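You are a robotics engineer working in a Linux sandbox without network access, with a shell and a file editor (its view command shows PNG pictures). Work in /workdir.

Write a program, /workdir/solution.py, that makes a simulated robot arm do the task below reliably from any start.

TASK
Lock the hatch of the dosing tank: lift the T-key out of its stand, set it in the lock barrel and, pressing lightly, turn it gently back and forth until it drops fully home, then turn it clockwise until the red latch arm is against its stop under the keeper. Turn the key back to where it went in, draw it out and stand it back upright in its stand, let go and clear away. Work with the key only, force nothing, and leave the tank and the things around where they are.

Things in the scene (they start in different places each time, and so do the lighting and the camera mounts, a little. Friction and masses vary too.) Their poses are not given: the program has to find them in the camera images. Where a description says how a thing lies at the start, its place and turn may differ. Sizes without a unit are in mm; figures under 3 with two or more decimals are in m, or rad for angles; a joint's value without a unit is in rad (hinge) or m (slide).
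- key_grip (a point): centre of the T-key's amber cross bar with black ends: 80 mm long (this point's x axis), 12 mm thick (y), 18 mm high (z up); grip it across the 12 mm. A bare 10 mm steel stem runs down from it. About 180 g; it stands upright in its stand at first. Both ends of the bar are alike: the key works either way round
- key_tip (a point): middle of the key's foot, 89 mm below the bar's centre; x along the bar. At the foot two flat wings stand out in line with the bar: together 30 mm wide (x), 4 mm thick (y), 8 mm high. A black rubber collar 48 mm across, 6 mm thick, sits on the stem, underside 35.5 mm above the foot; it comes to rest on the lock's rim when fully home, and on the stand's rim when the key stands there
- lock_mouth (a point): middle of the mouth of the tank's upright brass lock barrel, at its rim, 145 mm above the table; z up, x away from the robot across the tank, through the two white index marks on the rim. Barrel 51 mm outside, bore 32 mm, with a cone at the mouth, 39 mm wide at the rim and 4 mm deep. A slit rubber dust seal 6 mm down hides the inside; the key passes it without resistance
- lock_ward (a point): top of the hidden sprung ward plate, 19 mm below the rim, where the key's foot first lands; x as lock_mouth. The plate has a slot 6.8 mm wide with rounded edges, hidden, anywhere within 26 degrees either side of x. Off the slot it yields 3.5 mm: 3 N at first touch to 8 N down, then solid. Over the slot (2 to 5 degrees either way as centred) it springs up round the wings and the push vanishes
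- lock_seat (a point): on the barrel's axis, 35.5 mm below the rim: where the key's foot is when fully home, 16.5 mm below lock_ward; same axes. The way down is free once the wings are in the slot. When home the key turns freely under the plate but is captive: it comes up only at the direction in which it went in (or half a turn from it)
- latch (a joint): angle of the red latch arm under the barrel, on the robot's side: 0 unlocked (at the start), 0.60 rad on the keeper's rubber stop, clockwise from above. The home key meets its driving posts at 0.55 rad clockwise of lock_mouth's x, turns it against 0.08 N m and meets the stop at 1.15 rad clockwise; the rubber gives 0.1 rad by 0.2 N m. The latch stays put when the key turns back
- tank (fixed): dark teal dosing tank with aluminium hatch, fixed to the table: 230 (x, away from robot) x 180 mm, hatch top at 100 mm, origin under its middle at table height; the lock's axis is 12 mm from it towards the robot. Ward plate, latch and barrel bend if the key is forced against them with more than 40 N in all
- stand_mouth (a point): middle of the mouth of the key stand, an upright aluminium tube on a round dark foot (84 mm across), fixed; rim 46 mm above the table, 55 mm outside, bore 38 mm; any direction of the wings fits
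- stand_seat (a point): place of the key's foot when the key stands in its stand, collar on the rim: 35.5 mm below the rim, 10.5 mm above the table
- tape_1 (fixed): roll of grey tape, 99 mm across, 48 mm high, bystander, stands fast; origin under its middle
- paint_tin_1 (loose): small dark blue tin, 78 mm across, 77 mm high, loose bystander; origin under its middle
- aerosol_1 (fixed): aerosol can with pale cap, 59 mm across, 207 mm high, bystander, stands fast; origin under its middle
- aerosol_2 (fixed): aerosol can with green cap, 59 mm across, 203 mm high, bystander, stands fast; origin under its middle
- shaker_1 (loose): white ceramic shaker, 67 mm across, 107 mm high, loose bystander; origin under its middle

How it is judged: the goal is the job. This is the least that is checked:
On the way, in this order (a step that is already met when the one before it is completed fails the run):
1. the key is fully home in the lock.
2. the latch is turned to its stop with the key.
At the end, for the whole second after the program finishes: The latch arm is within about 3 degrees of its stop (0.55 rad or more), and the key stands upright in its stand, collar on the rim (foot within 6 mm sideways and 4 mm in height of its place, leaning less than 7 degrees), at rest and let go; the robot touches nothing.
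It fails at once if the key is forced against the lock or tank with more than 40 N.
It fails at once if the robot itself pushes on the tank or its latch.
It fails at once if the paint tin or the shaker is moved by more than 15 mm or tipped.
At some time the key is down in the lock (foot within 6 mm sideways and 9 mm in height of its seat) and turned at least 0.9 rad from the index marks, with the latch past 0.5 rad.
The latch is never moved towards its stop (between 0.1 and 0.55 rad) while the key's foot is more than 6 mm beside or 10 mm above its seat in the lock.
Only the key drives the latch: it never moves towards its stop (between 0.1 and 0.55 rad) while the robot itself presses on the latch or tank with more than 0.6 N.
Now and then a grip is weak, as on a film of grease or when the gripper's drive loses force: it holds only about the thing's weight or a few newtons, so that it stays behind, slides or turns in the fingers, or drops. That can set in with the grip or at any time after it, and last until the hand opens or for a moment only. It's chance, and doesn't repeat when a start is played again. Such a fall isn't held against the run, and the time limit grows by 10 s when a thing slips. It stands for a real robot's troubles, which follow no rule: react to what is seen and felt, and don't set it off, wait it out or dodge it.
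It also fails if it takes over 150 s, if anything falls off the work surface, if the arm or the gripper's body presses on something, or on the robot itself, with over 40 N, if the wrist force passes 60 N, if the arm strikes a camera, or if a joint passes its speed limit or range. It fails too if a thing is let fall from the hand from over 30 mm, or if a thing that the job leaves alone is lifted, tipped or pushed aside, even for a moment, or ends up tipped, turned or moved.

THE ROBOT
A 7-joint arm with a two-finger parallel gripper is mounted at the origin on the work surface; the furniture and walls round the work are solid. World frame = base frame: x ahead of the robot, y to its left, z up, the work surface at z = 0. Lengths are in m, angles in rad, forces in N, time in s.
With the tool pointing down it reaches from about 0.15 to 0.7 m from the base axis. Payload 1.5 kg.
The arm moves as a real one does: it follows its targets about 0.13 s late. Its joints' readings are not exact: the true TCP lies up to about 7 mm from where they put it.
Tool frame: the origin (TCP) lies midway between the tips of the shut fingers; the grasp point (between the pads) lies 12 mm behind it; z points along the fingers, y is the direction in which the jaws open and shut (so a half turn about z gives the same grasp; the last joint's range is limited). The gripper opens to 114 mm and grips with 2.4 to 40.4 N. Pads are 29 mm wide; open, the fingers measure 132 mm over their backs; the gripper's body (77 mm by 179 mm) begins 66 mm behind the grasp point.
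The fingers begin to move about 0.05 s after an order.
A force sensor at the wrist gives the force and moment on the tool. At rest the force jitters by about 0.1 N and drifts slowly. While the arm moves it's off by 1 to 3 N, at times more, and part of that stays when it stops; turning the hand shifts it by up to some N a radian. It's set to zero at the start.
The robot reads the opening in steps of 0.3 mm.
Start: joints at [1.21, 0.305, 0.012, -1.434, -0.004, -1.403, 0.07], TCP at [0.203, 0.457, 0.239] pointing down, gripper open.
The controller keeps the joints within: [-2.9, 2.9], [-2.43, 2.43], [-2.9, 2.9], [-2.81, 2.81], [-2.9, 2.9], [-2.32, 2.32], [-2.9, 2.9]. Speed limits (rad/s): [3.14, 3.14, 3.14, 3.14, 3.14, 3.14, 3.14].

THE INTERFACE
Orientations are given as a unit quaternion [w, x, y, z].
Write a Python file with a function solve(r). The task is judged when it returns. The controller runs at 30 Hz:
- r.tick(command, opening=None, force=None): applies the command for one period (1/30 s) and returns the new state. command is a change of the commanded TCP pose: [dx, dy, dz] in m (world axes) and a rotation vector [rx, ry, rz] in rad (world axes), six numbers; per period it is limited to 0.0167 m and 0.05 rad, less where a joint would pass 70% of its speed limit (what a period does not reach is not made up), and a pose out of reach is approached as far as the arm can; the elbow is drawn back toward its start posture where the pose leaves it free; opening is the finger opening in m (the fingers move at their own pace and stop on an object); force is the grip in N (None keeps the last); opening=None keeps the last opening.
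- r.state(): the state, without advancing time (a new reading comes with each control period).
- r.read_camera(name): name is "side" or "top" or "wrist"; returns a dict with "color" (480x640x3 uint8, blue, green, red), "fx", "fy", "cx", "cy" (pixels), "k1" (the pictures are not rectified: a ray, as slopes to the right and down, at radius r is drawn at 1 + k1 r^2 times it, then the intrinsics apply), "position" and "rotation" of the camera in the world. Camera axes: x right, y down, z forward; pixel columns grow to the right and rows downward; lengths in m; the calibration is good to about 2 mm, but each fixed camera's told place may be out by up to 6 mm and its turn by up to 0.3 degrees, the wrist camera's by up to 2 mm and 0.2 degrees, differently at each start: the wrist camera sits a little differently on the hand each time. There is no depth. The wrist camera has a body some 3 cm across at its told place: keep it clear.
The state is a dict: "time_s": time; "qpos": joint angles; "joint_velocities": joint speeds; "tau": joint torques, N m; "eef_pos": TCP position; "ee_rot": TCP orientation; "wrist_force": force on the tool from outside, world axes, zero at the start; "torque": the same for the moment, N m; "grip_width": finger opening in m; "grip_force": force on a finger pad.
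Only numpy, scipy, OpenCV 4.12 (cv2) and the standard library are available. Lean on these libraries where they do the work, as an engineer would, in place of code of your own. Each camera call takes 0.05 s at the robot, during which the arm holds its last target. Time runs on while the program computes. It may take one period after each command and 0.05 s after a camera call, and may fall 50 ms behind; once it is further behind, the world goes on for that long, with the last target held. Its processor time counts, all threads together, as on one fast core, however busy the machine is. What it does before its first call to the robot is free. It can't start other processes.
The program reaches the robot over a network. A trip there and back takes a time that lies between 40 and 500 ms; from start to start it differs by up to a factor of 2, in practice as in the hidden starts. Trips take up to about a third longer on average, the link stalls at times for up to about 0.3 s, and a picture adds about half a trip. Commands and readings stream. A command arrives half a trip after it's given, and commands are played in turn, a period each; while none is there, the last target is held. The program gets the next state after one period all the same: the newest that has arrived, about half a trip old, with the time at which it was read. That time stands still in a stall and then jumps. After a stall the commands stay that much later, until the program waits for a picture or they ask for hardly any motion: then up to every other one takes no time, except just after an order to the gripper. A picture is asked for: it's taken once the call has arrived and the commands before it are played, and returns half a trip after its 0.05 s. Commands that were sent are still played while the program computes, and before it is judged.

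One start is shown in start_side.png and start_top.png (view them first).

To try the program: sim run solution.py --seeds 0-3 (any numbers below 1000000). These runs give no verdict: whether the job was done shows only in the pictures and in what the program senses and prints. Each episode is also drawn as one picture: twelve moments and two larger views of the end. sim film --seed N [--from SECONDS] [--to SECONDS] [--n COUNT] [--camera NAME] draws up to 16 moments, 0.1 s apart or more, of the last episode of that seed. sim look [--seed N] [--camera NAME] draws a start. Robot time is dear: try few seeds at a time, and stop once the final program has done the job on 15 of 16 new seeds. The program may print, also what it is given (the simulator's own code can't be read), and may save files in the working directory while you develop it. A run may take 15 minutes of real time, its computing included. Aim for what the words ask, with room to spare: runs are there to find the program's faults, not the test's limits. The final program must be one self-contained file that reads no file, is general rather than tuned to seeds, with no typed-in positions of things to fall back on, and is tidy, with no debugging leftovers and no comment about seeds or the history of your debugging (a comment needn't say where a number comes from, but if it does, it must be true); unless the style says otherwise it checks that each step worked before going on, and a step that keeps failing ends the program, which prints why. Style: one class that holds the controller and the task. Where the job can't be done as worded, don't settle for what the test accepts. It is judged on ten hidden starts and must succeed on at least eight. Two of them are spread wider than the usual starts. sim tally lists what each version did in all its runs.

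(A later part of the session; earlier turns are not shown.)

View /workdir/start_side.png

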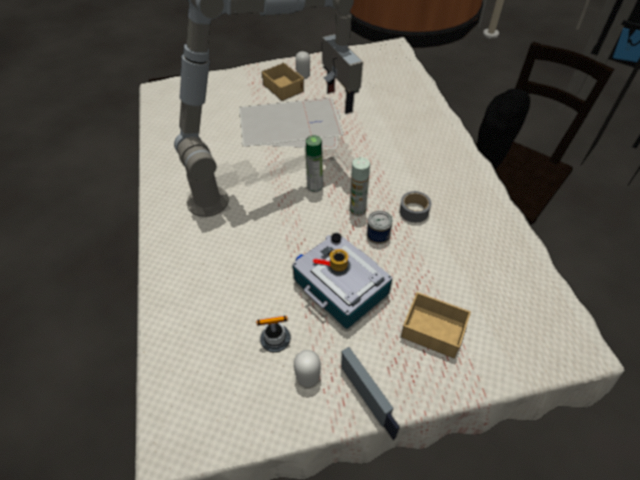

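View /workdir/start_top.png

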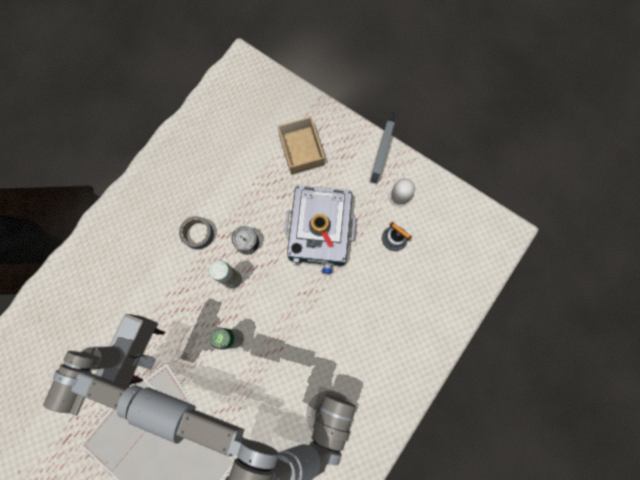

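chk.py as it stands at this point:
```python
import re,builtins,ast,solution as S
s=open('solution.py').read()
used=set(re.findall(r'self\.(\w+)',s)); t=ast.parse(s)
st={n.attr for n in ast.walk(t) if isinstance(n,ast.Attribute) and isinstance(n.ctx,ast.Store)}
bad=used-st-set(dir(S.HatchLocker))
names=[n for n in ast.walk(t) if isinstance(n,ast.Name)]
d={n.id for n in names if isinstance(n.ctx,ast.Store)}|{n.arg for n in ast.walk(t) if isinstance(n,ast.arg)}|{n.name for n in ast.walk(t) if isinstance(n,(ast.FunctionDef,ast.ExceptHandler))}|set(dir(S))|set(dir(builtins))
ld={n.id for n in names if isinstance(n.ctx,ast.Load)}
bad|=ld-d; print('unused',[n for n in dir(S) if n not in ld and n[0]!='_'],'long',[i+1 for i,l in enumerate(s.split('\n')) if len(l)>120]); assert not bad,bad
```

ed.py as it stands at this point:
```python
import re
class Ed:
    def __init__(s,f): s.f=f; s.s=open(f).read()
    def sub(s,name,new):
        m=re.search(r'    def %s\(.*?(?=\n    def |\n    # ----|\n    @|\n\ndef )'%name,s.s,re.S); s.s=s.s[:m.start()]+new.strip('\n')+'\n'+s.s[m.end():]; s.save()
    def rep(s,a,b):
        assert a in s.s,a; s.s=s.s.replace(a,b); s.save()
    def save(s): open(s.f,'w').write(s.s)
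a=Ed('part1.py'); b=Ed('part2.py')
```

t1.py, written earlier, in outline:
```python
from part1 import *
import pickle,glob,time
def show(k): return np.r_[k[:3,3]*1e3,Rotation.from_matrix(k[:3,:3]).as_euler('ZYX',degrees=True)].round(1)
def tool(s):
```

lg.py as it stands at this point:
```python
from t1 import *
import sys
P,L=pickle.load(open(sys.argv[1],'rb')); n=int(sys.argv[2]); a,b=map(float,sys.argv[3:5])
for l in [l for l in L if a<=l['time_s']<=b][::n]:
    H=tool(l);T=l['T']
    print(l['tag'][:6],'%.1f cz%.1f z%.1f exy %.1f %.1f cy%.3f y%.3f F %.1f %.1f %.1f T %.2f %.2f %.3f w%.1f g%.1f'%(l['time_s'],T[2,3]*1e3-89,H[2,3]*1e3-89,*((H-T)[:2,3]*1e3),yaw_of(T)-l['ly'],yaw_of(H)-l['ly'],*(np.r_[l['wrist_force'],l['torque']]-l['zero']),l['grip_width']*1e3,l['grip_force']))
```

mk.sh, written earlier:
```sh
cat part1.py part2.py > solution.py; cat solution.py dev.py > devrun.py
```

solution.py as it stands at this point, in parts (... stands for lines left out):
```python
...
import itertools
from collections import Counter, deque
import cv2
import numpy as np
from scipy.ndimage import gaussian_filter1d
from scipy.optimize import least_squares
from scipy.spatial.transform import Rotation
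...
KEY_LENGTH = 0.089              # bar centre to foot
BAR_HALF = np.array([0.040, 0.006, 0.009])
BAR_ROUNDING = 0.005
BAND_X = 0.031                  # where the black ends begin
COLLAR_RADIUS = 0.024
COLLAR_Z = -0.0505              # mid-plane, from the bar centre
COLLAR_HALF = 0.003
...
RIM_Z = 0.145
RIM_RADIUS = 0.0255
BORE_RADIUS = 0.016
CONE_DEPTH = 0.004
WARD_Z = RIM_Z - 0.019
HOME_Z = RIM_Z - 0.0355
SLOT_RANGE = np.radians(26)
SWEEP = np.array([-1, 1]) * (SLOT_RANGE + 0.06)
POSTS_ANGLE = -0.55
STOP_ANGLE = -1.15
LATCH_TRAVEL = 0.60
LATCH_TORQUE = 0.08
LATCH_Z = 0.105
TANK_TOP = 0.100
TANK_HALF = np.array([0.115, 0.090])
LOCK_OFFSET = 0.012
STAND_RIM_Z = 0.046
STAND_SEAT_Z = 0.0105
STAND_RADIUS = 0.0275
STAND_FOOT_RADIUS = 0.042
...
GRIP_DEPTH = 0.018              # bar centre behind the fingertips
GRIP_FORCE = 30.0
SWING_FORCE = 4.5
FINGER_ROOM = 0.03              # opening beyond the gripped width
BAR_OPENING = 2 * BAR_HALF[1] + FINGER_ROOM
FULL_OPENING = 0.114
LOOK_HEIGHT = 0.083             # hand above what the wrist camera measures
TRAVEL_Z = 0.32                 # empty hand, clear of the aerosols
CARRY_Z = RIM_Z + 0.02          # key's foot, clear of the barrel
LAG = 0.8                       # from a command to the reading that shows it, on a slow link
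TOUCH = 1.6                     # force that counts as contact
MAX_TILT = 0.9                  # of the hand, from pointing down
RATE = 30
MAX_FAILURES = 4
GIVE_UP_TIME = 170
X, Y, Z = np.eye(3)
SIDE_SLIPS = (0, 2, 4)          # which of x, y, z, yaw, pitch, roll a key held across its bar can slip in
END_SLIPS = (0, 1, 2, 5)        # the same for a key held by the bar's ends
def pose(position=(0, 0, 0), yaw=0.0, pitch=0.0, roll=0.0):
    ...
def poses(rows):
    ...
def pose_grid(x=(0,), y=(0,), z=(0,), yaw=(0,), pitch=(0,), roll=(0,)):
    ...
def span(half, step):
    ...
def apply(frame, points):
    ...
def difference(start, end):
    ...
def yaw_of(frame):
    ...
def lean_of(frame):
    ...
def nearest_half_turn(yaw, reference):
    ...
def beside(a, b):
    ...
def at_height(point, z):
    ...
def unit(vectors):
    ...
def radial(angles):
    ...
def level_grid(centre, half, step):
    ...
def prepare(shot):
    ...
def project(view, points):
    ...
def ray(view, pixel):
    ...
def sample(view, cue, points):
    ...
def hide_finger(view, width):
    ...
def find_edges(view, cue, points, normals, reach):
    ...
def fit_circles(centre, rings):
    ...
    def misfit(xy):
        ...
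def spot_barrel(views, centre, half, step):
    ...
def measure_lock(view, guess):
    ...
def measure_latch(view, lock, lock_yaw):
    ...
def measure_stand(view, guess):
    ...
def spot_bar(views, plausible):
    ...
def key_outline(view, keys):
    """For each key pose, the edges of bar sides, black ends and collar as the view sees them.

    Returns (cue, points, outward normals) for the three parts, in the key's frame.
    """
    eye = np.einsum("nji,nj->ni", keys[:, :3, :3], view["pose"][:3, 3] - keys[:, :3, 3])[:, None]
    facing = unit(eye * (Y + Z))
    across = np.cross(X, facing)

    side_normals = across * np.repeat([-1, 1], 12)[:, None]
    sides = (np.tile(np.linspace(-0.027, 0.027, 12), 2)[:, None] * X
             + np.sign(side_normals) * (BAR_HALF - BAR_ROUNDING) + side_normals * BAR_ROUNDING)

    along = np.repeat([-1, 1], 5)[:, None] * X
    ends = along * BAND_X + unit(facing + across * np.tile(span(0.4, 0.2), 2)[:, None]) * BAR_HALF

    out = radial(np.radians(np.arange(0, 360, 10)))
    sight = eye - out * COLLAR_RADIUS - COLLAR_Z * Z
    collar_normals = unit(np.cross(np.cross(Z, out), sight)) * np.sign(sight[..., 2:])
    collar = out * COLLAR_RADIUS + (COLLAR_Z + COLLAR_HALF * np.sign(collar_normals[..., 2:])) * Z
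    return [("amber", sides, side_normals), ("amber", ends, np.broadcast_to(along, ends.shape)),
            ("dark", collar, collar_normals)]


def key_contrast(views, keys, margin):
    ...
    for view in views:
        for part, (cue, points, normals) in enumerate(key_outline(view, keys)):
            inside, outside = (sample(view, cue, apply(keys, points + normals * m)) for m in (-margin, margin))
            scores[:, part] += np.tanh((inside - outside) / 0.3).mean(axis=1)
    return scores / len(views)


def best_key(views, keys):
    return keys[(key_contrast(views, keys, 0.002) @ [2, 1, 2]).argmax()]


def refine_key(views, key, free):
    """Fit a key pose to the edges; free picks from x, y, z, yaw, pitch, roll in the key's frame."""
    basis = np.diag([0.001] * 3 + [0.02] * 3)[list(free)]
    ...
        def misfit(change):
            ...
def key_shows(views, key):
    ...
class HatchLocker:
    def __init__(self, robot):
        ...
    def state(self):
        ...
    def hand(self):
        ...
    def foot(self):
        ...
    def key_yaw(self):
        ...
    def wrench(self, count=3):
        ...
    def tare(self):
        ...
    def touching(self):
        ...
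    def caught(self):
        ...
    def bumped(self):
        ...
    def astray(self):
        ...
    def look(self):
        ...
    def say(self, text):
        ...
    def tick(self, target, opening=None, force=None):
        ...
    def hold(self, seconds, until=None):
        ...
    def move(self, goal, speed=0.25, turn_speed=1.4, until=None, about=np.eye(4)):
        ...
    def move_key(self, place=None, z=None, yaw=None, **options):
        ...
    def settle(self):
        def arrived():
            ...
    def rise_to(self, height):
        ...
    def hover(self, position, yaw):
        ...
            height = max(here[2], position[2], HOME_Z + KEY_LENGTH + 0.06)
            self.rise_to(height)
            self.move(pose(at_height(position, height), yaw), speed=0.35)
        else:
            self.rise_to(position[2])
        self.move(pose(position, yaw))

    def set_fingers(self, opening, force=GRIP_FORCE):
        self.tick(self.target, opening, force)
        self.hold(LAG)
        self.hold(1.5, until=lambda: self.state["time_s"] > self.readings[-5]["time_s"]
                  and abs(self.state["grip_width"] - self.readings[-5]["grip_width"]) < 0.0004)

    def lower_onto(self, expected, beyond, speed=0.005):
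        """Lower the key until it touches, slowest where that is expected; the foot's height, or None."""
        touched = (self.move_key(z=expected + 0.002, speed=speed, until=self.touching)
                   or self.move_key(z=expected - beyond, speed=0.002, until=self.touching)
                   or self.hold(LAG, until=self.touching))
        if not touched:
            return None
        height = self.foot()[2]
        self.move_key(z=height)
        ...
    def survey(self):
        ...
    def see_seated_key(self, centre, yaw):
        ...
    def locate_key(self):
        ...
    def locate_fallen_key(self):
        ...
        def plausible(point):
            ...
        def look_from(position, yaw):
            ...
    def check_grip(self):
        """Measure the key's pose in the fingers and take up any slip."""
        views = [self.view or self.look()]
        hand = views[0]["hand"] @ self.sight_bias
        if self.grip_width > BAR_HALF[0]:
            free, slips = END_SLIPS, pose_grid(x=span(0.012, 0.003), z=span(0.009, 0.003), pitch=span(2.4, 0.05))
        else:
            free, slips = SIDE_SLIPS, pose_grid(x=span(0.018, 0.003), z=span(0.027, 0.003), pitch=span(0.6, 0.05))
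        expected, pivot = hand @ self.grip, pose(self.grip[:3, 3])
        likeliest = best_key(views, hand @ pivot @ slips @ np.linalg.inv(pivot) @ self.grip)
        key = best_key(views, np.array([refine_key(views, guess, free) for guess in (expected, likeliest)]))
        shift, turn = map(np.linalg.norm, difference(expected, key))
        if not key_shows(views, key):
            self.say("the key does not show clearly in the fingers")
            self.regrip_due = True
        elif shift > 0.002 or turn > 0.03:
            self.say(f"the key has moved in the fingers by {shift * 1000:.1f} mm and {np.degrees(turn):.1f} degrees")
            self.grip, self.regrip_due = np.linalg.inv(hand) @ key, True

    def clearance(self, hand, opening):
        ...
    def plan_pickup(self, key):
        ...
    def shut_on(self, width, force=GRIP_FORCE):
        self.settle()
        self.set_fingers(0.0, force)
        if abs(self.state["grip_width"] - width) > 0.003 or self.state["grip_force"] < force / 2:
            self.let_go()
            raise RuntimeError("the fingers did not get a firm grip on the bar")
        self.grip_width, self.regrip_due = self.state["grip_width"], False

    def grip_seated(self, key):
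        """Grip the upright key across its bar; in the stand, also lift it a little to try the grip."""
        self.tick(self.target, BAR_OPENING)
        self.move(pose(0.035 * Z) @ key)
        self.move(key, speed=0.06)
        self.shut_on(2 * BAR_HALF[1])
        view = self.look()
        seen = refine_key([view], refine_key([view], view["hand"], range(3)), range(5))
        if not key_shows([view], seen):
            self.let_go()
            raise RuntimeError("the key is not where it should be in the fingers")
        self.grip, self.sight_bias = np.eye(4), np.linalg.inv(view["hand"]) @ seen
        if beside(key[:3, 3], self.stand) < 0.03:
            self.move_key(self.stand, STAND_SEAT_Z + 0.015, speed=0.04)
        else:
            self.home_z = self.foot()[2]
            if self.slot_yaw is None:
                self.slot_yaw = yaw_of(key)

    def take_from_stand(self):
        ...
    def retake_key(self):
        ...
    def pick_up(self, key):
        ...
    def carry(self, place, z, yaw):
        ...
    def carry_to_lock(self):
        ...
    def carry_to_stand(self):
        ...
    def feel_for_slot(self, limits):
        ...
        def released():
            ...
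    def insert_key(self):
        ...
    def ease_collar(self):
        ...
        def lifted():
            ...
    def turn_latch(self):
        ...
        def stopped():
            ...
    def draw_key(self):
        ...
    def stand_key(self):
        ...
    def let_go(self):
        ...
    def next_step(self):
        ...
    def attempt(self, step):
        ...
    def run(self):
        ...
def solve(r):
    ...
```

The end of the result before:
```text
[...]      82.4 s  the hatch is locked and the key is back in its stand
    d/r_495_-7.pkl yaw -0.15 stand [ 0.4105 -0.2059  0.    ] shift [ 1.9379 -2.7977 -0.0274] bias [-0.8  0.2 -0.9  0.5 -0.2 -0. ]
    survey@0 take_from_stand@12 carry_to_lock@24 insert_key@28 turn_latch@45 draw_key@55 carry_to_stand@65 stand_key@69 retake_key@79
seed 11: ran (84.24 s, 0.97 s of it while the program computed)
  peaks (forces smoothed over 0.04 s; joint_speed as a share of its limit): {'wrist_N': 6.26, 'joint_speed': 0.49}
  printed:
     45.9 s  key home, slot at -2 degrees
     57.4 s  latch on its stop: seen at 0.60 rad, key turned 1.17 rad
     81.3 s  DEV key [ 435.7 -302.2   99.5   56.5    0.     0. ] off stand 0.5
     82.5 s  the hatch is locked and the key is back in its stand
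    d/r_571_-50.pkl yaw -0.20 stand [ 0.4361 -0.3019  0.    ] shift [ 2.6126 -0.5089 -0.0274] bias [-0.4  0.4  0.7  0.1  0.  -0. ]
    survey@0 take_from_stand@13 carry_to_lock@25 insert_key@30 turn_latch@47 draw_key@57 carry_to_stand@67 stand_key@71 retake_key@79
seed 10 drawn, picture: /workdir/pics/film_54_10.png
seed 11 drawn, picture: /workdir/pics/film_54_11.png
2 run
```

```bash
cd /workdir; python3 - <<'E' && sh mk.sh && python3 chk.py && sim run devrun.py --seeds 12-19 | grep -v drawn
from ed import *
b.sub('set_fingers','''
    def set_fingers(self, opening, force=GRIP_FORCE):
        """Order an opening and wait until the fingers are there or, shutting, press on something."""
        def arrived():
            pressing = opening == 0 and all(s["grip_force"] > force / 2 for s in list(self.readings)[-6:])
            return pressing or abs(self.state["grip_width"] - opening) < 0.005

        self.tick(self.target, opening, force)
        self.hold(LAG + 1.7, until=arrived)
''')
b.rep('''pressing = opening == 0 and all(s["grip_force"] > force / 2 for s in list(self.readings)[-6:])
            return pressing or abs(self.state["grip_width"] - opening) < 0.005

''','''width = self.state["grip_width"]
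            blocked = width < before - 0.003 and abs(width - self.readings[-5]["grip_width"]) < 0.0004
            return abs(width - opening) < 0.005 or (blocked and self.state["grip_force"] > force / 2)

        before = self.state["grip_width"]
''')
E
```

```text
unused ['solve'] long []
seed 12: ran (84.36 s, 1.07 s of it while the program computed)
  peaks (forces smoothed over 0.04 s; joint_speed as a share of its limit): {'wrist_N': 6.49, 'joint_speed': 0.55}
  printed:
     47.1 s  key home, slot at -17 degrees
     58.1 s  latch on its stop: seen at 0.60 rad, key turned 1.17 rad
     81.4 s  DEV key [ 392.  -219.3   99.5   62.2    0.     0. ] off stand 0.2
     82.6 s  the hatch is locked and the key is back in its stand
    d/r_495_-31.pkl yaw -0.14 stand [ 0.3923 -0.2193  0.    ] shift [ 1.0459 -1.809  -0.0167] bias [ 0.2 -0.   1.5  0.2 -0.  -0. ]
    survey@0 take_from_stand@12 carry_to_lock@25 insert_key@29 turn_latch@48 draw_key@58 carry_to_stand@67 stand_key@72 retake_key@79
seed 13: ran (85.78 s, 1.03 s of it while the program computed)
  peaks (forces smoothed over 0.04 s; joint_speed as a share of its limit): {'wrist_N': 6.92, 'joint_speed': 0.48}
  printed:
     46.0 s  key home, slot at 18 degrees
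     58.0 s  latch on its stop: seen at 0.60 rad, key turned 1.17 rad
     82.8 s  DEV key [ 452.9 -193.2   99.5  -89.8    0.     0. ] off stand 0.1
     83.9 s  the hatch is locked and the key is back in its stand
    d/r_568_-49.pkl yaw -0.10 stand [ 0.4528 -0.1932  0.    ] shift [ 1.4936 -0.2292 -0.0154] bias [-0.3  0.5  0.4 -0.2 -0.3  0. ]
    survey@0 take_from_stand@13 carry_to_lock@26 insert_key@31 turn_latch@47 draw_key@58 carry_to_stand@67 stand_key@72 retake_key@81
seed 14: ran (85.43 s, 1.02 s of it while the program computed)
  peaks (forces smoothed over 0.04 s; joint_speed as a share of its limit): {'wrist_N': 6.42, 'joint_speed': 0.53}
  printed:
     45.9 s  key home, slot at 15 degrees
     58.3 s  latch on its stop: seen at 0.60 rad, key turned 1.17 rad
     82.4 s  DEV key [ 582.  -209.2   99.5  -81.1    0.     0. ] off stand 0.2
     83.6 s  the hatch is locked and the key is back in its stand
    d/r_492_86.pkl yaw 0.14 stand [ 0.582  -0.2094  0.    ] shift [ 2.0842 -1.0372 -0.0233] bias [-2.6  0.9 -4.5 -0.1 -1.2  0. ]
    survey@0 take_from_stand@12 carry_to_lock@24 insert_key@30 turn_latch@47 draw_key@58 carry_to_stand@67 stand_key@72 retake_key@80
seed 15: ran (84.18 s, 1.02 s of it while the program computed)
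  peaks (forces smoothed over 0.04 s; joint_speed as a share of its limit): {'wrist_N': 6.82, 'joint_speed': 0.55}
  printed:
     44.3 s  key home, slot at 19 degrees
     56.6 s  latch on its stop: seen at 0.60 rad, key turned 1.17 rad
     81.2 s  DEV key [ 416.4 -253.5   99.5   68.7    0.     0. ] off stand 0.2
     82.3 s  the hatch is locked and the key is back in its stand
    d/r_506_-31.pkl yaw -0.19 stand [ 0.4166 -0.2534  0.    ] shift [ 1.6379 -3.4677 -0.0294] bias [ 0.2  0.   0.9  0.  -0.1  0. ]
    survey@0 take_from_stand@13 carry_to_lock@26 insert_key@31 turn_latch@46 draw_key@57 carry_to_stand@67 stand_key@71 retake_key@79
seed 16: ran (82.78 s, 1.09 s of it while the program computed)
  peaks (forces smoothed over 0.04 s; joint_speed as a share of its limit): {'wrist_N': 6.25, 'joint_speed': 0.48}
  printed:
     45.5 s  key home, slot at -13 degrees
     56.6 s  latch on its stop: seen at 0.60 rad, key turned 1.17 rad
     79.9 s  DEV key [ 377.  -247.3   99.5   10.2    0.     0. ] off stand 0.5
     81.1 s  the hatch is locked and the key is back in its stand
    d/r_585_-15.pkl yaw -0.07 stand [ 0.3766 -0.2475  0.    ] shift [ 2.9204 -1.7066 -0.0354] bias [ 0.4  0.1  1.7  0.3 -0.8  0. ]
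    survey@0 take_from_stand@12 carry_to_lock@23 insert_key@28 turn_latch@47 draw_key@57 carry_to_stand@65 stand_key@70 retake_key@78
seed 17: ran (100.64 s, 1.52 s of it while the program computed)
  peaks (forces smoothed over 0.04 s; joint_speed as a share of its limit): {'wrist_N': 6.6, 'joint_speed': 0.54}
  printed:
     29.3 s  the key has moved in the fingers by 1.0 mm and 2.0 degrees
     34.0 s  insert_key: the key caught on the lock's mouth
     39.7 s  insert_key: the key caught on the lock's mouth
     52.8 s  key home, slot at 26 degrees
     53.9 s  the key has moved in the fingers by 1.5 mm and 1.9 degrees
     57.6 s  DEV key [509.8  37.9 198.5  21.7   0.    0. ] off stand 221.5
     73.1 s  latch on its stop: seen at 0.59 rad, key turned 1.17 rad
     97.7 s  DEV key [ 414.  -160.9   99.5   75.1    0.     0. ] off stand 1.1
     98.9 s  the hatch is locked and the key is back in its stand
    d/r_509_37.pkl yaw -0.07 stand [ 0.4142 -0.162   0.    ] shift [ 0.4461 -1.6277 -0.0102] bias [ 0.5  0.2  3.2  0.5 -0.6 -0. ]
    survey@0 take_from_stand@12 carry_to_lock@25 insert_key@29 insert_key@35 insert_key@41 let_go@54 retake_key@55 turn_latch@63 draw_key@73 carry_to_stand@83 stand_key@87 retake_key@96
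seed 18: ran (83.91 s, 1.07 s of it while the program computed)
  peaks (forces smoothed over 0.04 s; joint_speed as a share of its limit): {'wrist_N': 6.56, 'joint_speed': 0.55}
  printed:
     43.7 s  key home, slot at 26 degrees
     56.4 s  latch on its stop: seen at 0.60 rad, key turned 1.17 rad
     80.9 s  DEV key [ 513.7 -296.8   99.5  -70.     0.     0. ] off stand 0.2
     82.1 s  the hatch is locked and the key is back in its stand
    d/r_430_-40.pkl yaw -0.18 stand [ 0.5139 -0.297   0.    ] shift [ 2.5994 -1.1073 -0.0293] bias [-2.1  0.9 -3.1  0.2 -1.4  0. ]
    survey@0 take_from_stand@13 carry_to_lock@25 insert_key@30 turn_latch@45 draw_key@56 carry_to_stand@66 stand_key@70 retake_key@79
seed 19: ran (86.55 s, 1.07 s of it while the program computed)
  peaks (forces smoothed over 0.04 s; joint_speed as a share of its limit): {'wrist_N': 6.64, 'joint_speed': 0.44}
  printed:
     44.1 s  key home, slot at 20 degrees
     55.9 s  latch on its stop: seen at 0.60 rad, key turned 1.17 rad
     83.7 s  DEV key [ 361.9 -341.6   99.5  -10.1    0.     0. ] off stand 0.4
     84.9 s  the hatch is locked and the key is back in its stand
    d/r_458_127.pkl yaw -0.19 stand [ 0.362  -0.3412  0.    ] shift [ 1.2709 -2.5218 -0.02  ] bias [-0.7  0.3  0.2 -0.2 -1.   0. ]
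    survey@0 take_from_stand@11 carry_to_lock@23 insert_key@29 turn_latch@45 draw_key@56 carry_to_stand@66 stand_key@71 retake_key@82
8 run
```

```bash
cd /workdir; cat > t5.py <<'E'
from t1 import *
import sys
mount=None
def view(p,P):
    v=prepare(p); s=[q for q in P if q['tag'].startswith('take_f')][-2]
    v['hand']=v['pose']@np.linalg.inv(prepare(s)['pose'])@tool(s['s']); hide_finger(v,p['s']['grip_width']); return v
if __name__=='__main__':
  for f in '495_-7 571_-50 495_-31 568_-49 492_86 506_-31 585_-15 509_37 430_-40 458_127'.split():
    P,L=pickle.load(open('d/r_%s.pkl'%f,'rb')); Q=[p for p in P if p['s']['grip_width']<.013]
    v=view(Q[0],P); B=np.linalg.inv(v['hand'])@refine_key([v],refine_key([v],v['hand'],range(3)),range(5)); o=[]
    for p in Q[1:]:
        v=view(p,P); e=v['hand']@B; k=refine_key([v],e,SIDE_SLIPS); d=show(np.linalg.inv(e)@k); o.append('(%4.1f %4.1f %4.1f c%.2f)'%(*d[[0,2,4]],key_contrast([v],k[None],.0015)[0,2]))
    print(f.ljust(8),show(B)[:5],*o,'Tz max %.2f'%max(l['torque'][2]-l['zero'][5] for l in L if l['tag']=='turn_latch'),'gmin %.0f'%min(l['grip_force'] for l in L if l['tag'][:4] in('carr','inse','turn','draw')))
E
python3 t5.py; python3 - <<'E'
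from t5 import *
ims=[]
for f,ii in (('509_37',(0,2,3)),('492_86',(0,2)),('430_-40',(0,))):
    P,L=pickle.load(open('d/r_%s.pkl'%f,'rb')); Q=[p for p in P if p['s']['grip_width']<.013]
    for i in ii:
        v=view(Q[i],P); ims.append(cv2.resize(overlay(v,v['hand']@Q[1]['bias'],3,130),(640,640)))
cv2.imwrite('v.png',np.vstack([np.hstack(ims[:3]),np.hstack(ims[3:])]))
E
python3 lg.py d/r_509_37.pkl 8 30 41
```

View /workdir/v.png

```text
495_-7   [-0.8  0.2 -1.   0.5 -0.2] (-0.0  0.0 -0.1 c0.57) ( 0.2  0.1 -0.4 c0.46) (-0.2 -0.5 -0.2 c0.52) (-0.4 -1.3 -0.3 c0.51) (-0.2 -0.7 -0.3 c0.52) (-0.1 -0.4 -0.1 c0.50) Tz max 0.19 gmin 30
571_-50  [-0.4  0.4  0.6  0.1 -0. ] ( 0.3  0.4 -0.3 c0.59) (-0.1 -0.8 -0.3 c0.40) (-0.1 -0.0 -0.1 c0.49) (-0.0  0.1  0.2 c0.55) ( 0.1  0.2 -0.3 c0.50) ( 0.1  0.1 -0.1 c0.48) Tz max 0.20 gmin 30
495_-31  [ 0.2 -0.   1.5  0.2 -0. ] (-0.1 -0.3 -0.0 c0.53) (-0.2 -0.9 -0.3 c0.45) ( 0.0  0.1 -0.1 c0.53) (-0.1 -0.5 -0.0 c0.52) ( 0.0 -0.2 -0.1 c0.48) (-0.1 -0.5 -0.1 c0.52) Tz max 0.20 gmin 30
568_-49  [-0.1  0.4  1.2 -0.2 -0.3] (-0.2 -0.6 -0.3 c0.54) (-0.4 -1.0 -0.0 c0.41) (-0.3 -0.6 -0.3 c0.49) (-0.3 -1.3 -0.4 c0.53) (-0.4 -1.1 -0.3 c0.52) (-0.1 -0.7 -0.3 c0.44) Tz max 0.19 gmin 30
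492_86   [-2.6  0.9 -4.5 -0.  -1.2] ( 0.2  0.4  0.2 c0.51) ( 0.3  0.3 -0.3 c0.42) ( 0.1  0.5  0.0 c0.51) ( 0.1  0.1  0.2 c0.51) ( 0.1  0.1 -0.0 c0.49) ( 0.2  0.3  0.1 c0.41) Tz max 0.21 gmin 30
506_-31  [ 0.2  0.   0.9  0.1 -0.1] (-0.1 -0.3  0.1 c0.52) ( 0.1 -0.0 -0.1 c0.36) ( 0.0 -0.0  0.0 c0.44) (-0.0 -0.3  0.1 c0.43) ( 0.0 -0.2  0.1 c0.41) (-0.1 -0.2  0.0 c0.47) Tz max 0.21 gmin 30
585_-15  [ 0.4  0.1  2.5  0.3 -0.6] ( 0.1 -0.1 -0.2 c0.49) ( 0.0 -0.5 -0.2 c0.36) (-0.2 -0.5  0.1 c0.34) (-0.2 -0.7 -0.2 c0.42) ( 0.3  0.0 -0.6 c0.44) ( 0.0 -0.2 -0.2 c0.36) Tz max 0.19 gmin 30
509_37   [0.5 0.2 2.3 0.4 0. ] (-0.3 -0.7 -0.1 c0.49) (-0.1 -0.2 -0.2 c0.31) (-0.1 -0.4 -0.7 c0.31) (-0.1 -0.4 -0.5 c0.33) (-0.4 -0.5 -0.1 c0.45) (-0.1  0.7 -0.7 c0.44) (-0.2  0.6 -0.4 c0.50) ( 0.1  0.8 -0.4 c0.44) ( 0.1  0.8 -1.0 c0.40) Tz max 0.20 gmin 30
430_-40  [-2.   1.  -3.1  0.2 -1.4] ( 0.3  0.7  0.3 c0.62) ( 0.2  0.1  0.1 c0.47) ( 0.3  0.6  0.2 c0.56) (-0.1 -0.3  0.2 c0.54) ( 0.3  0.6  0.1 c0.55) (-0.0 -0.1  0.1 c0.58) Tz max 0.20 gmin 30
458_127  [-0.6  0.3  0.3 -0.2 -1. ] (-0.2 -0.5 -0.1 c0.54) (-0.1 -0.2  0.1 c0.39) ( 0.1  0.2  0.2 c0.49) (-0.1 -0.7  0.4 c0.49) (-0.1 -0.5  0.1 c0.48) (-0.2 -0.3 -0.2 c0.50) Tz max 0.21 gmin 30
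insert 30.0 cz150.1 z149.3 exy 0.1 0.3 cy0.454 y0.454 F 0.1 -0.3 -2.3 T -0.03 0.00 0.004 w11.7 g30.0
insert 30.3 cz150.1 z148.2 exy -1.5 -0.7 cy0.454 y0.453 F -0.0 0.1 -2.1 T 0.00 -0.03 0.014 w11.7 g30.0
insert 30.5 cz150.1 z149.3 exy -0.7 -0.6 cy0.454 y0.453 F 0.2 0.1 -2.2 T -0.01 -0.02 0.002 w11.7 g30.0
insert 30.8 cz150.1 z149.7 exy -0.5 -0.2 cy0.454 y0.454 F 0.0 0.2 -2.3 T -0.02 -0.03 0.023 w11.7 g30.0
insert 31.1 cz149.8 z149.7 exy -0.5 -0.0 cy0.454 y0.454 F -0.1 -0.1 -0.0 T 0.00 -0.00 0.002 w11.7 g30.0
insert 31.3 cz148.4 z149.7 exy -0.5 0.1 cy0.454 y0.454 F -0.2 -0.2 -0.2 T 0.01 0.01 0.004 w11.7 g30.0
insert 31.6 cz147.1 z149.6 exy -0.5 0.1 cy0.454 y0.455 F -0.2 0.0 0.1 T -0.01 -0.00 -0.003 w11.7 g30.0
insert 31.9 cz145.8 z149.3 exy 0.5 0.4 cy0.454 y0.455 F -0.3 -0.1 0.2 T 0.00 -0.00 -0.002 w11.7 g30.0
insert 32.1 cz144.4 z147.6 exy 0.4 0.6 cy0.454 y0.455 F -0.2 -0.1 0.1 T 0.01 -0.02 -0.009 w11.7 g30.0
insert 32.4 cz143.1 z145.8 exy -0.3 -0.0 cy0.454 y0.454 F -0.2 0.1 0.2 T -0.01 -0.00 -0.008 w11.7 g30.0
insert 32.7 cz141.8 z144.3 exy -0.4 -0.0 cy0.454 y0.454 F -0.2 -0.0 0.1 T -0.01 -0.00 0.005 w11.7 g30.0
insert 32.9 cz140.4 z143.1 exy -0.2 0.1 cy0.454 y0.454 F -0.0 -0.1 0.4 T 0.02 -0.03 0.003 w11.7 g30.0
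insert 33.2 cz139.1 z142.0 exy 0.0 0.7 cy0.454 y0.455 F 0.8 0.2 1.1 T 0.11 -0.18 0.008 w11.7 g30.0
insert 33.5 cz140.7 z140.9 exy 0.5 0.8 cy0.454 y0.455 F 1.8 0.9 2.6 T 0.23 -0.39 -0.017 w11.7 g30.0
insert 33.7 cz143.1 z140.2 exy 0.7 0.8 cy0.454 y0.455 F 2.4 1.7 5.8 T 0.38 -0.53 -0.013 w11.7 g30.0
insert 34.0 cz145.5 z139.7 exy 0.7 0.7 cy0.454 y0.455 F 3.3 1.8 6.1 T 0.44 -0.76 -0.014 w11.7 g30.0
insert 34.3 cz145.5 z140.1 exy 0.1 0.8 cy0.454 y0.464 F 5.2 2.1 2.1 T 0.54 -1.42 -0.002 w11.7 g30.0
insert 35.3 cz145.5 z144.0 exy -4.9 -2.2 cy0.454 y0.449 F -0.9 -0.3 1.6 T -0.03 0.04 0.014 w11.7 g30.0
insert 35.6 cz145.5 z144.3 exy -5.2 -5.3 cy0.454 y0.443 F -0.3 0.2 0.2 T -0.00 0.03 -0.010 w11.7 g30.0
insert 35.8 cz145.5 z144.7 exy -4.6 -5.1 cy0.454 y0.444 F -0.9 -0.2 -0.4 T -0.02 0.05 -0.013 w11.7 g30.0
insert 36.1 cz145.5 z146.2 exy -1.3 -2.4 cy0.454 y0.449 F -0.3 -0.0 -0.0 T 0.02 -0.02 -0.007 w11.7 g30.0
insert 36.4 cz145.5 z146.3 exy -0.9 0.1 cy0.454 y0.454 F -0.3 0.1 0.3 T -0.01 0.01 0.001 w11.7 g30.0
insert 36.6 cz145.5 z145.8 exy -0.6 0.5 cy0.454 y0.455 F -0.3 -0.1 0.0 T -0.02 0.01 -0.004 w11.7 g30.0
insert 36.9 cz145.5 z145.2 exy -0.6 0.6 cy0.454 y0.455 F -0.3 0.3 0.2 T -0.03 -0.00 -0.014 w11.7 g30.0
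insert 37.2 cz145.5 z145.1 exy -0.5 0.6 cy0.454 y0.455 F -0.3 0.1 0.2 T -0.02 -0.00 -0.000 w11.7 g30.0
insert 37.4 cz144.8 z145.1 exy -0.5 0.6 cy0.454 y0.455 F 0.2 0.0 -0.1 T 0.00 -0.00 -0.000 w11.7 g30.0
insert 37.7 cz143.5 z145.1 exy -0.5 0.6 cy0.454 y0.455 F -0.1 0.1 0.0 T 0.01 0.01 0.002 w11.7 g30.0
insert 38.0 cz142.2 z145.1 exy -0.1 0.7 cy0.454 y0.455 F 0.1 -0.2 0.0 T 0.00 0.01 -0.006 w11.7 g30.0
insert 38.2 cz140.9 z144.5 exy 0.9 0.9 cy0.454 y0.455 F 0.2 -0.1 -0.3 T 0.01 0.01 0.010 w11.7 g30.0
insert 38.5 cz139.5 z142.4 exy 0.1 0.8 cy0.454 y0.456 F 0.1 -0.0 -0.2 T 0.00 0.01 0.005 w11.7 g30.0
insert 38.8 cz138.2 z140.8 exy -0.1 0.6 cy0.454 y0.455 F 0.6 0.3 0.3 T 0.03 -0.05 0.002 w11.7 g30.0
insert 39.0 cz136.9 z140.0 exy 0.0 1.0 cy0.454 y0.457 F 1.0 0.1 1.5 T 0.03 -0.12 0.023 w11.7 g30.0
insert 39.3 cz139.8 z137.8 exy -0.0 1.5 cy0.454 y0.461 F 1.9 0.7 0.1 T 0.22 -0.35 0.021 w11.7 g30.0
insert 39.5 cz142.3 z136.9 exy 0.0 1.2 cy0.454 y0.457 F 2.3 1.0 0.4 T 0.25 -0.46 0.025 w11.7 g30.0
insert 39.8 cz143.8 z136.5 exy -0.3 0.8 cy0.454 y0.455 F 3.9 1.8 -0.8 T 0.47 -1.00 0.002 w11.7 g30.0
insert 40.1 cz143.8 z138.8 exy -0.3 0.7 cy0.454 y0.455 F 4.3 2.2 -1.2 T 0.61 -1.12 -0.011 w11.7 g30.0
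```

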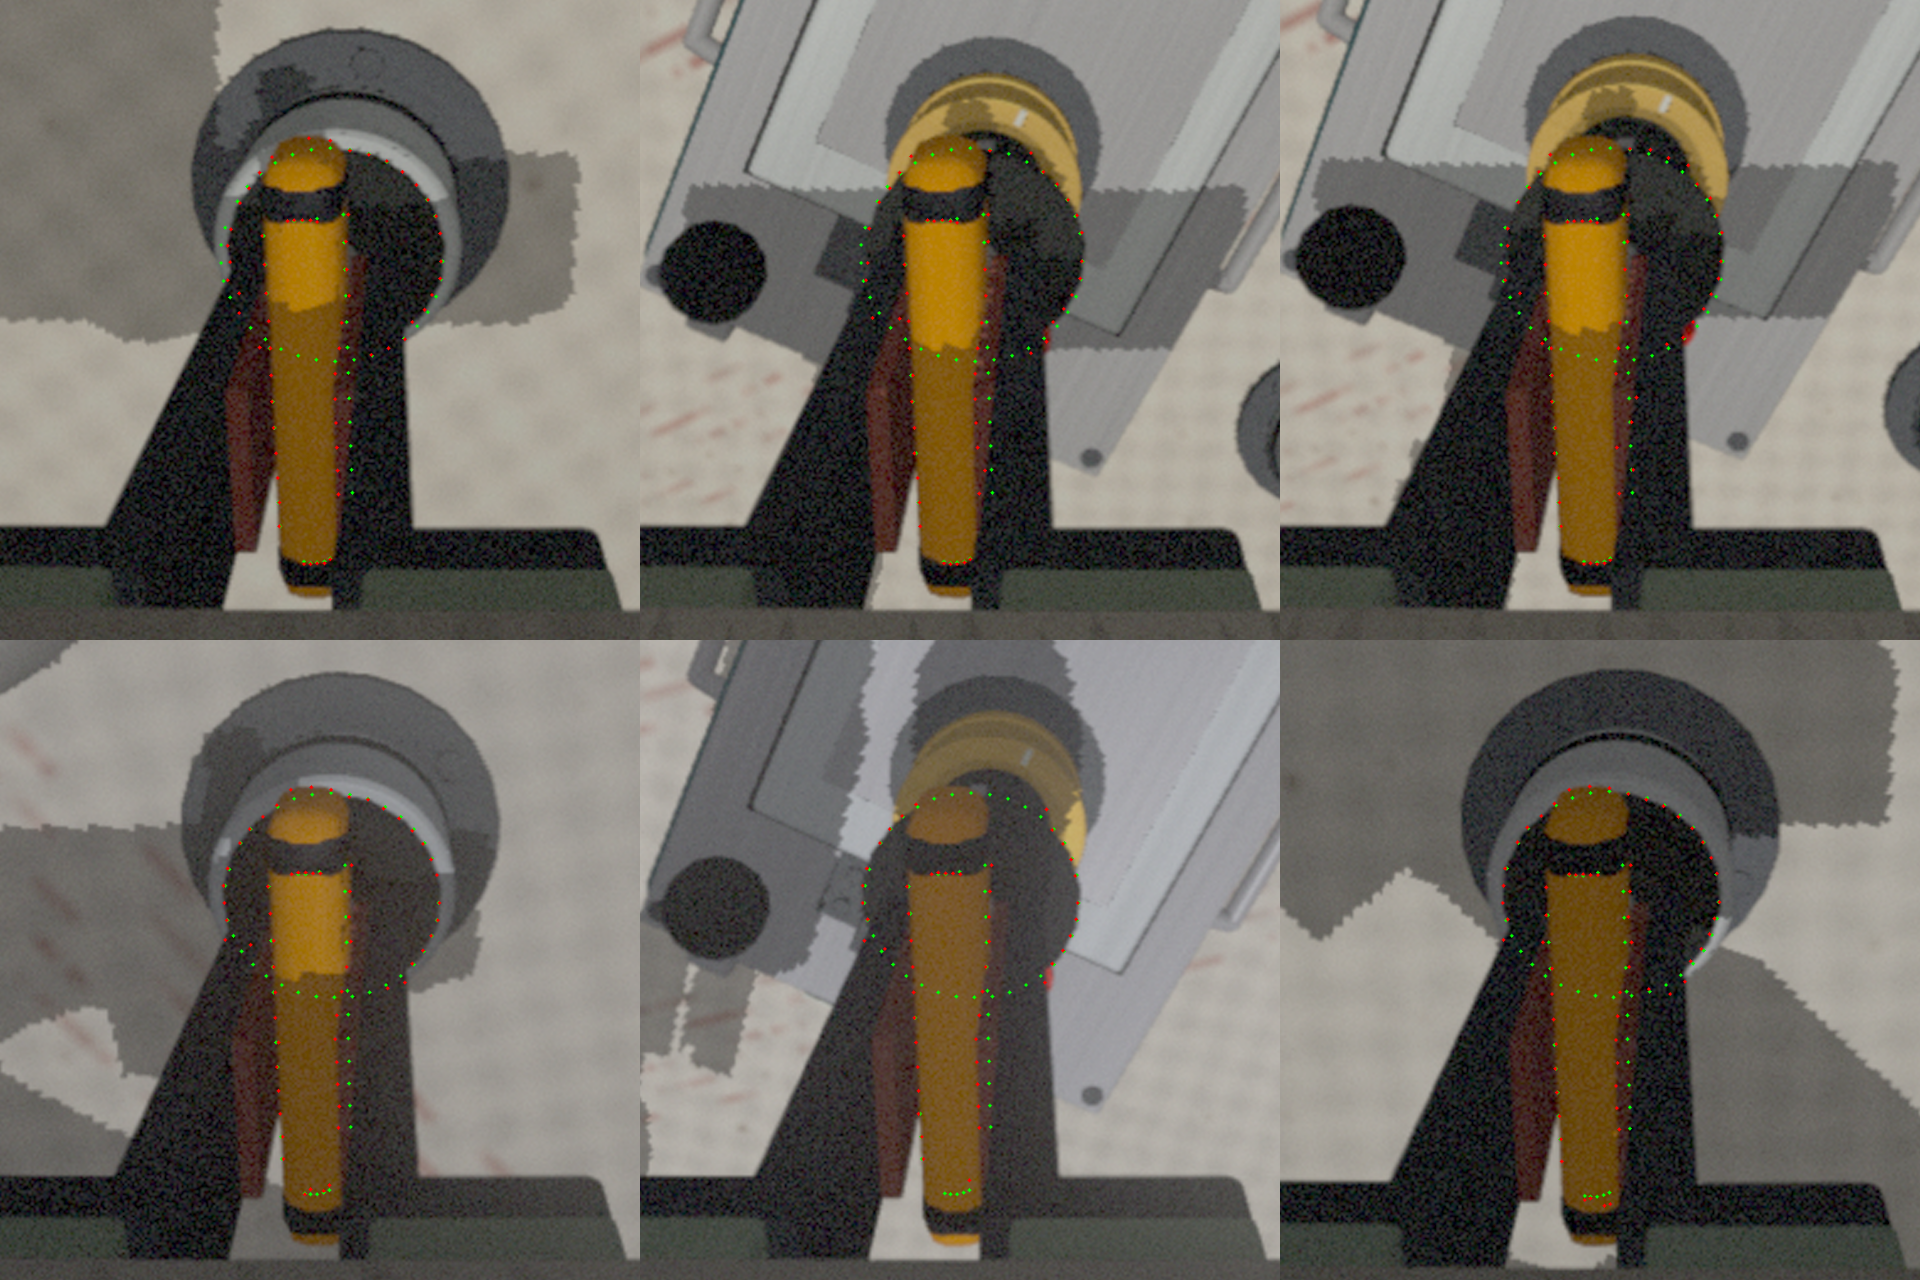

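```bash
cd /workdir; python3 - <<'E'
from ed import *
a.rep('''def best_key(views, keys):
    return keys[(key_contrast(views, keys, 0.002) @ [2, 1, 2]).argmax()]''','''def key_scores(views, keys):
    return key_contrast(views, keys, 0.002).mean(axis=1)


def best_key(views, keys):
    return keys[key_scores(views, keys).argmax()]''')
a.rep("np.repeat([-1, 1], 5)[:, None] * X","np.repeat([-1, 1], 9)[:, None] * X"); a.rep("span(0.4, 0.2)","span(0.4, 0.1)")
b.rep('''        key = best_key(views, np.array([refine_key(views, guess, free) for guess in (expected, likeliest)]))
''','''        fits = np.array([refine_key(views, guess, free) for guess in (expected, likeliest)])
        key = fits[np.argmax(key_scores(views, fits) + [0.06, 0])]
''')
b.rep("shift > 0.002 or turn > 0.03","shift > 0.0025 or turn > 0.035")
b.rep('''        seen = refine_key([view], refine_key([view], view["hand"], range(3)), range(5))
''','''        offsets = pose_grid(x=span(0.004, 0.001), y=span(0.002, 0.001), z=span(0.009, 0.001))
        seen = refine_key([view], best_key([view], view["hand"] @ offsets), range(5))
''')
t=Ed('t5.py'); t.rep("refine_key([v],v['hand'],range(3))","best_key([v],v['hand']@pose_grid(x=span(0.004, 0.001), y=span(0.002, 0.001), z=span(0.009, 0.001)))")
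t.rep("k=refine_key([v],e,SIDE_SLIPS);","fits=np.array([refine_key([v],g,SIDE_SLIPS) for g in (e,best_key([v],e@pose_grid(x=span(0.018, 0.003), z=span(0.027, 0.003), pitch=span(0.6, 0.05))))]); sc=key_scores([v],fits); k=fits[np.argmax(sc+[.06,0])];")
t.rep("key_contrast([v],k[None],.0015)[0,2]","sc[1]-sc[0]")
E
sh mk.sh && python3 chk.py && python3 t5.py
```

```text
unused ['solve'] long []
495_-7   [-0.8  0.2 -0.9  0.4 -0.2] (-0.0 -0.1 -0.0 c-0.00) ( 0.2  0.0 -0.3 c0.00) (-0.2 -0.6 -0.2 c0.00) (-0.4 -1.3 -0.2 c-0.00) (-0.2 -0.8 -0.3 c-0.00) (-0.1 -0.5 -0.0 c-0.00) Tz max 0.19 gmin 30
571_-50  [-0.4  0.4  0.9  0.1  0.1] ( 0.4  0.5 -0.3 c0.00) (-0.0 -0.2 -0.1 c0.00) (-0.0  0.0 -0.2 c0.00) ( 0.0  0.1  0.1 c0.00) ( 0.2  0.2 -0.3 c-0.00) ( 0.1  0.1 -0.1 c0.00) Tz max 0.20 gmin 30
495_-31  [ 0.5 -0.1  2.3  0.3  0.1] (-0.1 -0.2 -0.0 c0.00) (-0.2 -0.6 -0.1 c-0.00) ( 0.1  0.2 -0.1 c0.00) (-0.0 -0.2  0.0 c0.00) ( 0.0 -0.1 -0.1 c0.00) (-0.1 -0.3 -0.1 c0.00) Tz max 0.20 gmin 30
568_-49  [ 0.3  0.2  2.  -0.2 -0.1] (-0.1 -0.3 -0.3 c-0.00) (-0.2 -0.5 -0.1 c-0.00) (-0.2 -0.3 -0.3 c-0.00) (-0.1 -0.4 -0.3 c0.00) (-0.1 -0.4 -0.2 c-0.00) (-0.0 -0.3 -0.3 c0.00) Tz max 0.19 gmin 30
492_86   [-0.3 -0.1  2.3  0.3 -0.1] ( 0.3  0.3 -0.2 c-0.00) ( 0.3  0.2 -0.7 c-0.00) ( 0.1  0.1 -0.3 c0.00) ( 0.2  0.3 -0.1 c0.00) ( 0.2  0.1 -0.3 c0.00) ( 0.1 -0.3 -0.3 c0.00) Tz max 0.21 gmin 30
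506_-31  [ 0.5 -0.1  1.9  0.1  0. ] (-0.1 -0.3  0.1 c0.00) (-0.0 -0.4 -0.3 c0.03) (-0.1 -0.5  0.0 c0.00) (-0.1 -0.6  0.1 c0.00) (-0.1 -0.5  0.0 c0.00) (-0.1 -0.4  0.0 c0.00) Tz max 0.21 gmin 30
585_-15  [ 0.5  0.1  2.7  0.3 -0.5] ( 0.0 -0.1 -0.3 c0.00) ( 0.0 -0.3 -0.2 c0.00) (-0.3 -0.6  0.0 c0.00) (-0.1 -0.6 -0.2 c0.00) ( 0.3  0.0 -0.6 c0.00) (-0.1 -0.4 -0.3 c0.00) Tz max 0.19 gmin 30
509_37   [0.6 0.2 2.6 0.4 0.1] (-0.1 -0.3 -0.1 c-0.00) (-0.0 -0.2 -0.3 c0.04) (-0.1 -0.3 -0.6 c-0.01) (-0.2 -0.3 -0.3 c-0.04) (-0.3 -0.5 -0.1 c-0.00) (-0.1  0.7 -0.7 c-0.00) (-0.1  0.6 -0.4 c-0.00) ( 0.2  1.0 -0.3 c-0.00) ( 0.2  0.9 -1.0 c0.00) Tz max 0.20 gmin 30
430_-40  [-0.1  0.2  2.5  0.3 -0.5] ( 0.1  0.0 -0.0 c-0.00) ( 0.2  0.2 -0.1 c0.00) ( 0.2  0.4 -0.0 c0.00) ( 0.1  0.2  0.2 c0.00) ( 0.1 -0.0 -0.1 c-0.00) ( 0.2  0.3  0.1 c-0.00) Tz max 0.20 gmin 30
458_127  [-0.5  0.2  0.9 -0.  -0.9] (-0.2 -0.5 -0.1 c0.00) (-0.0 -0.2  0.1 c0.00) ( 0.2  0.5  0.3 c0.00) (-0.1 -0.6  0.5 c0.00) (-0.1 -0.4  0.1 c0.00) (-0.1 -0.3 -0.2 c-0.00) Tz max 0.21 gmin 30
```

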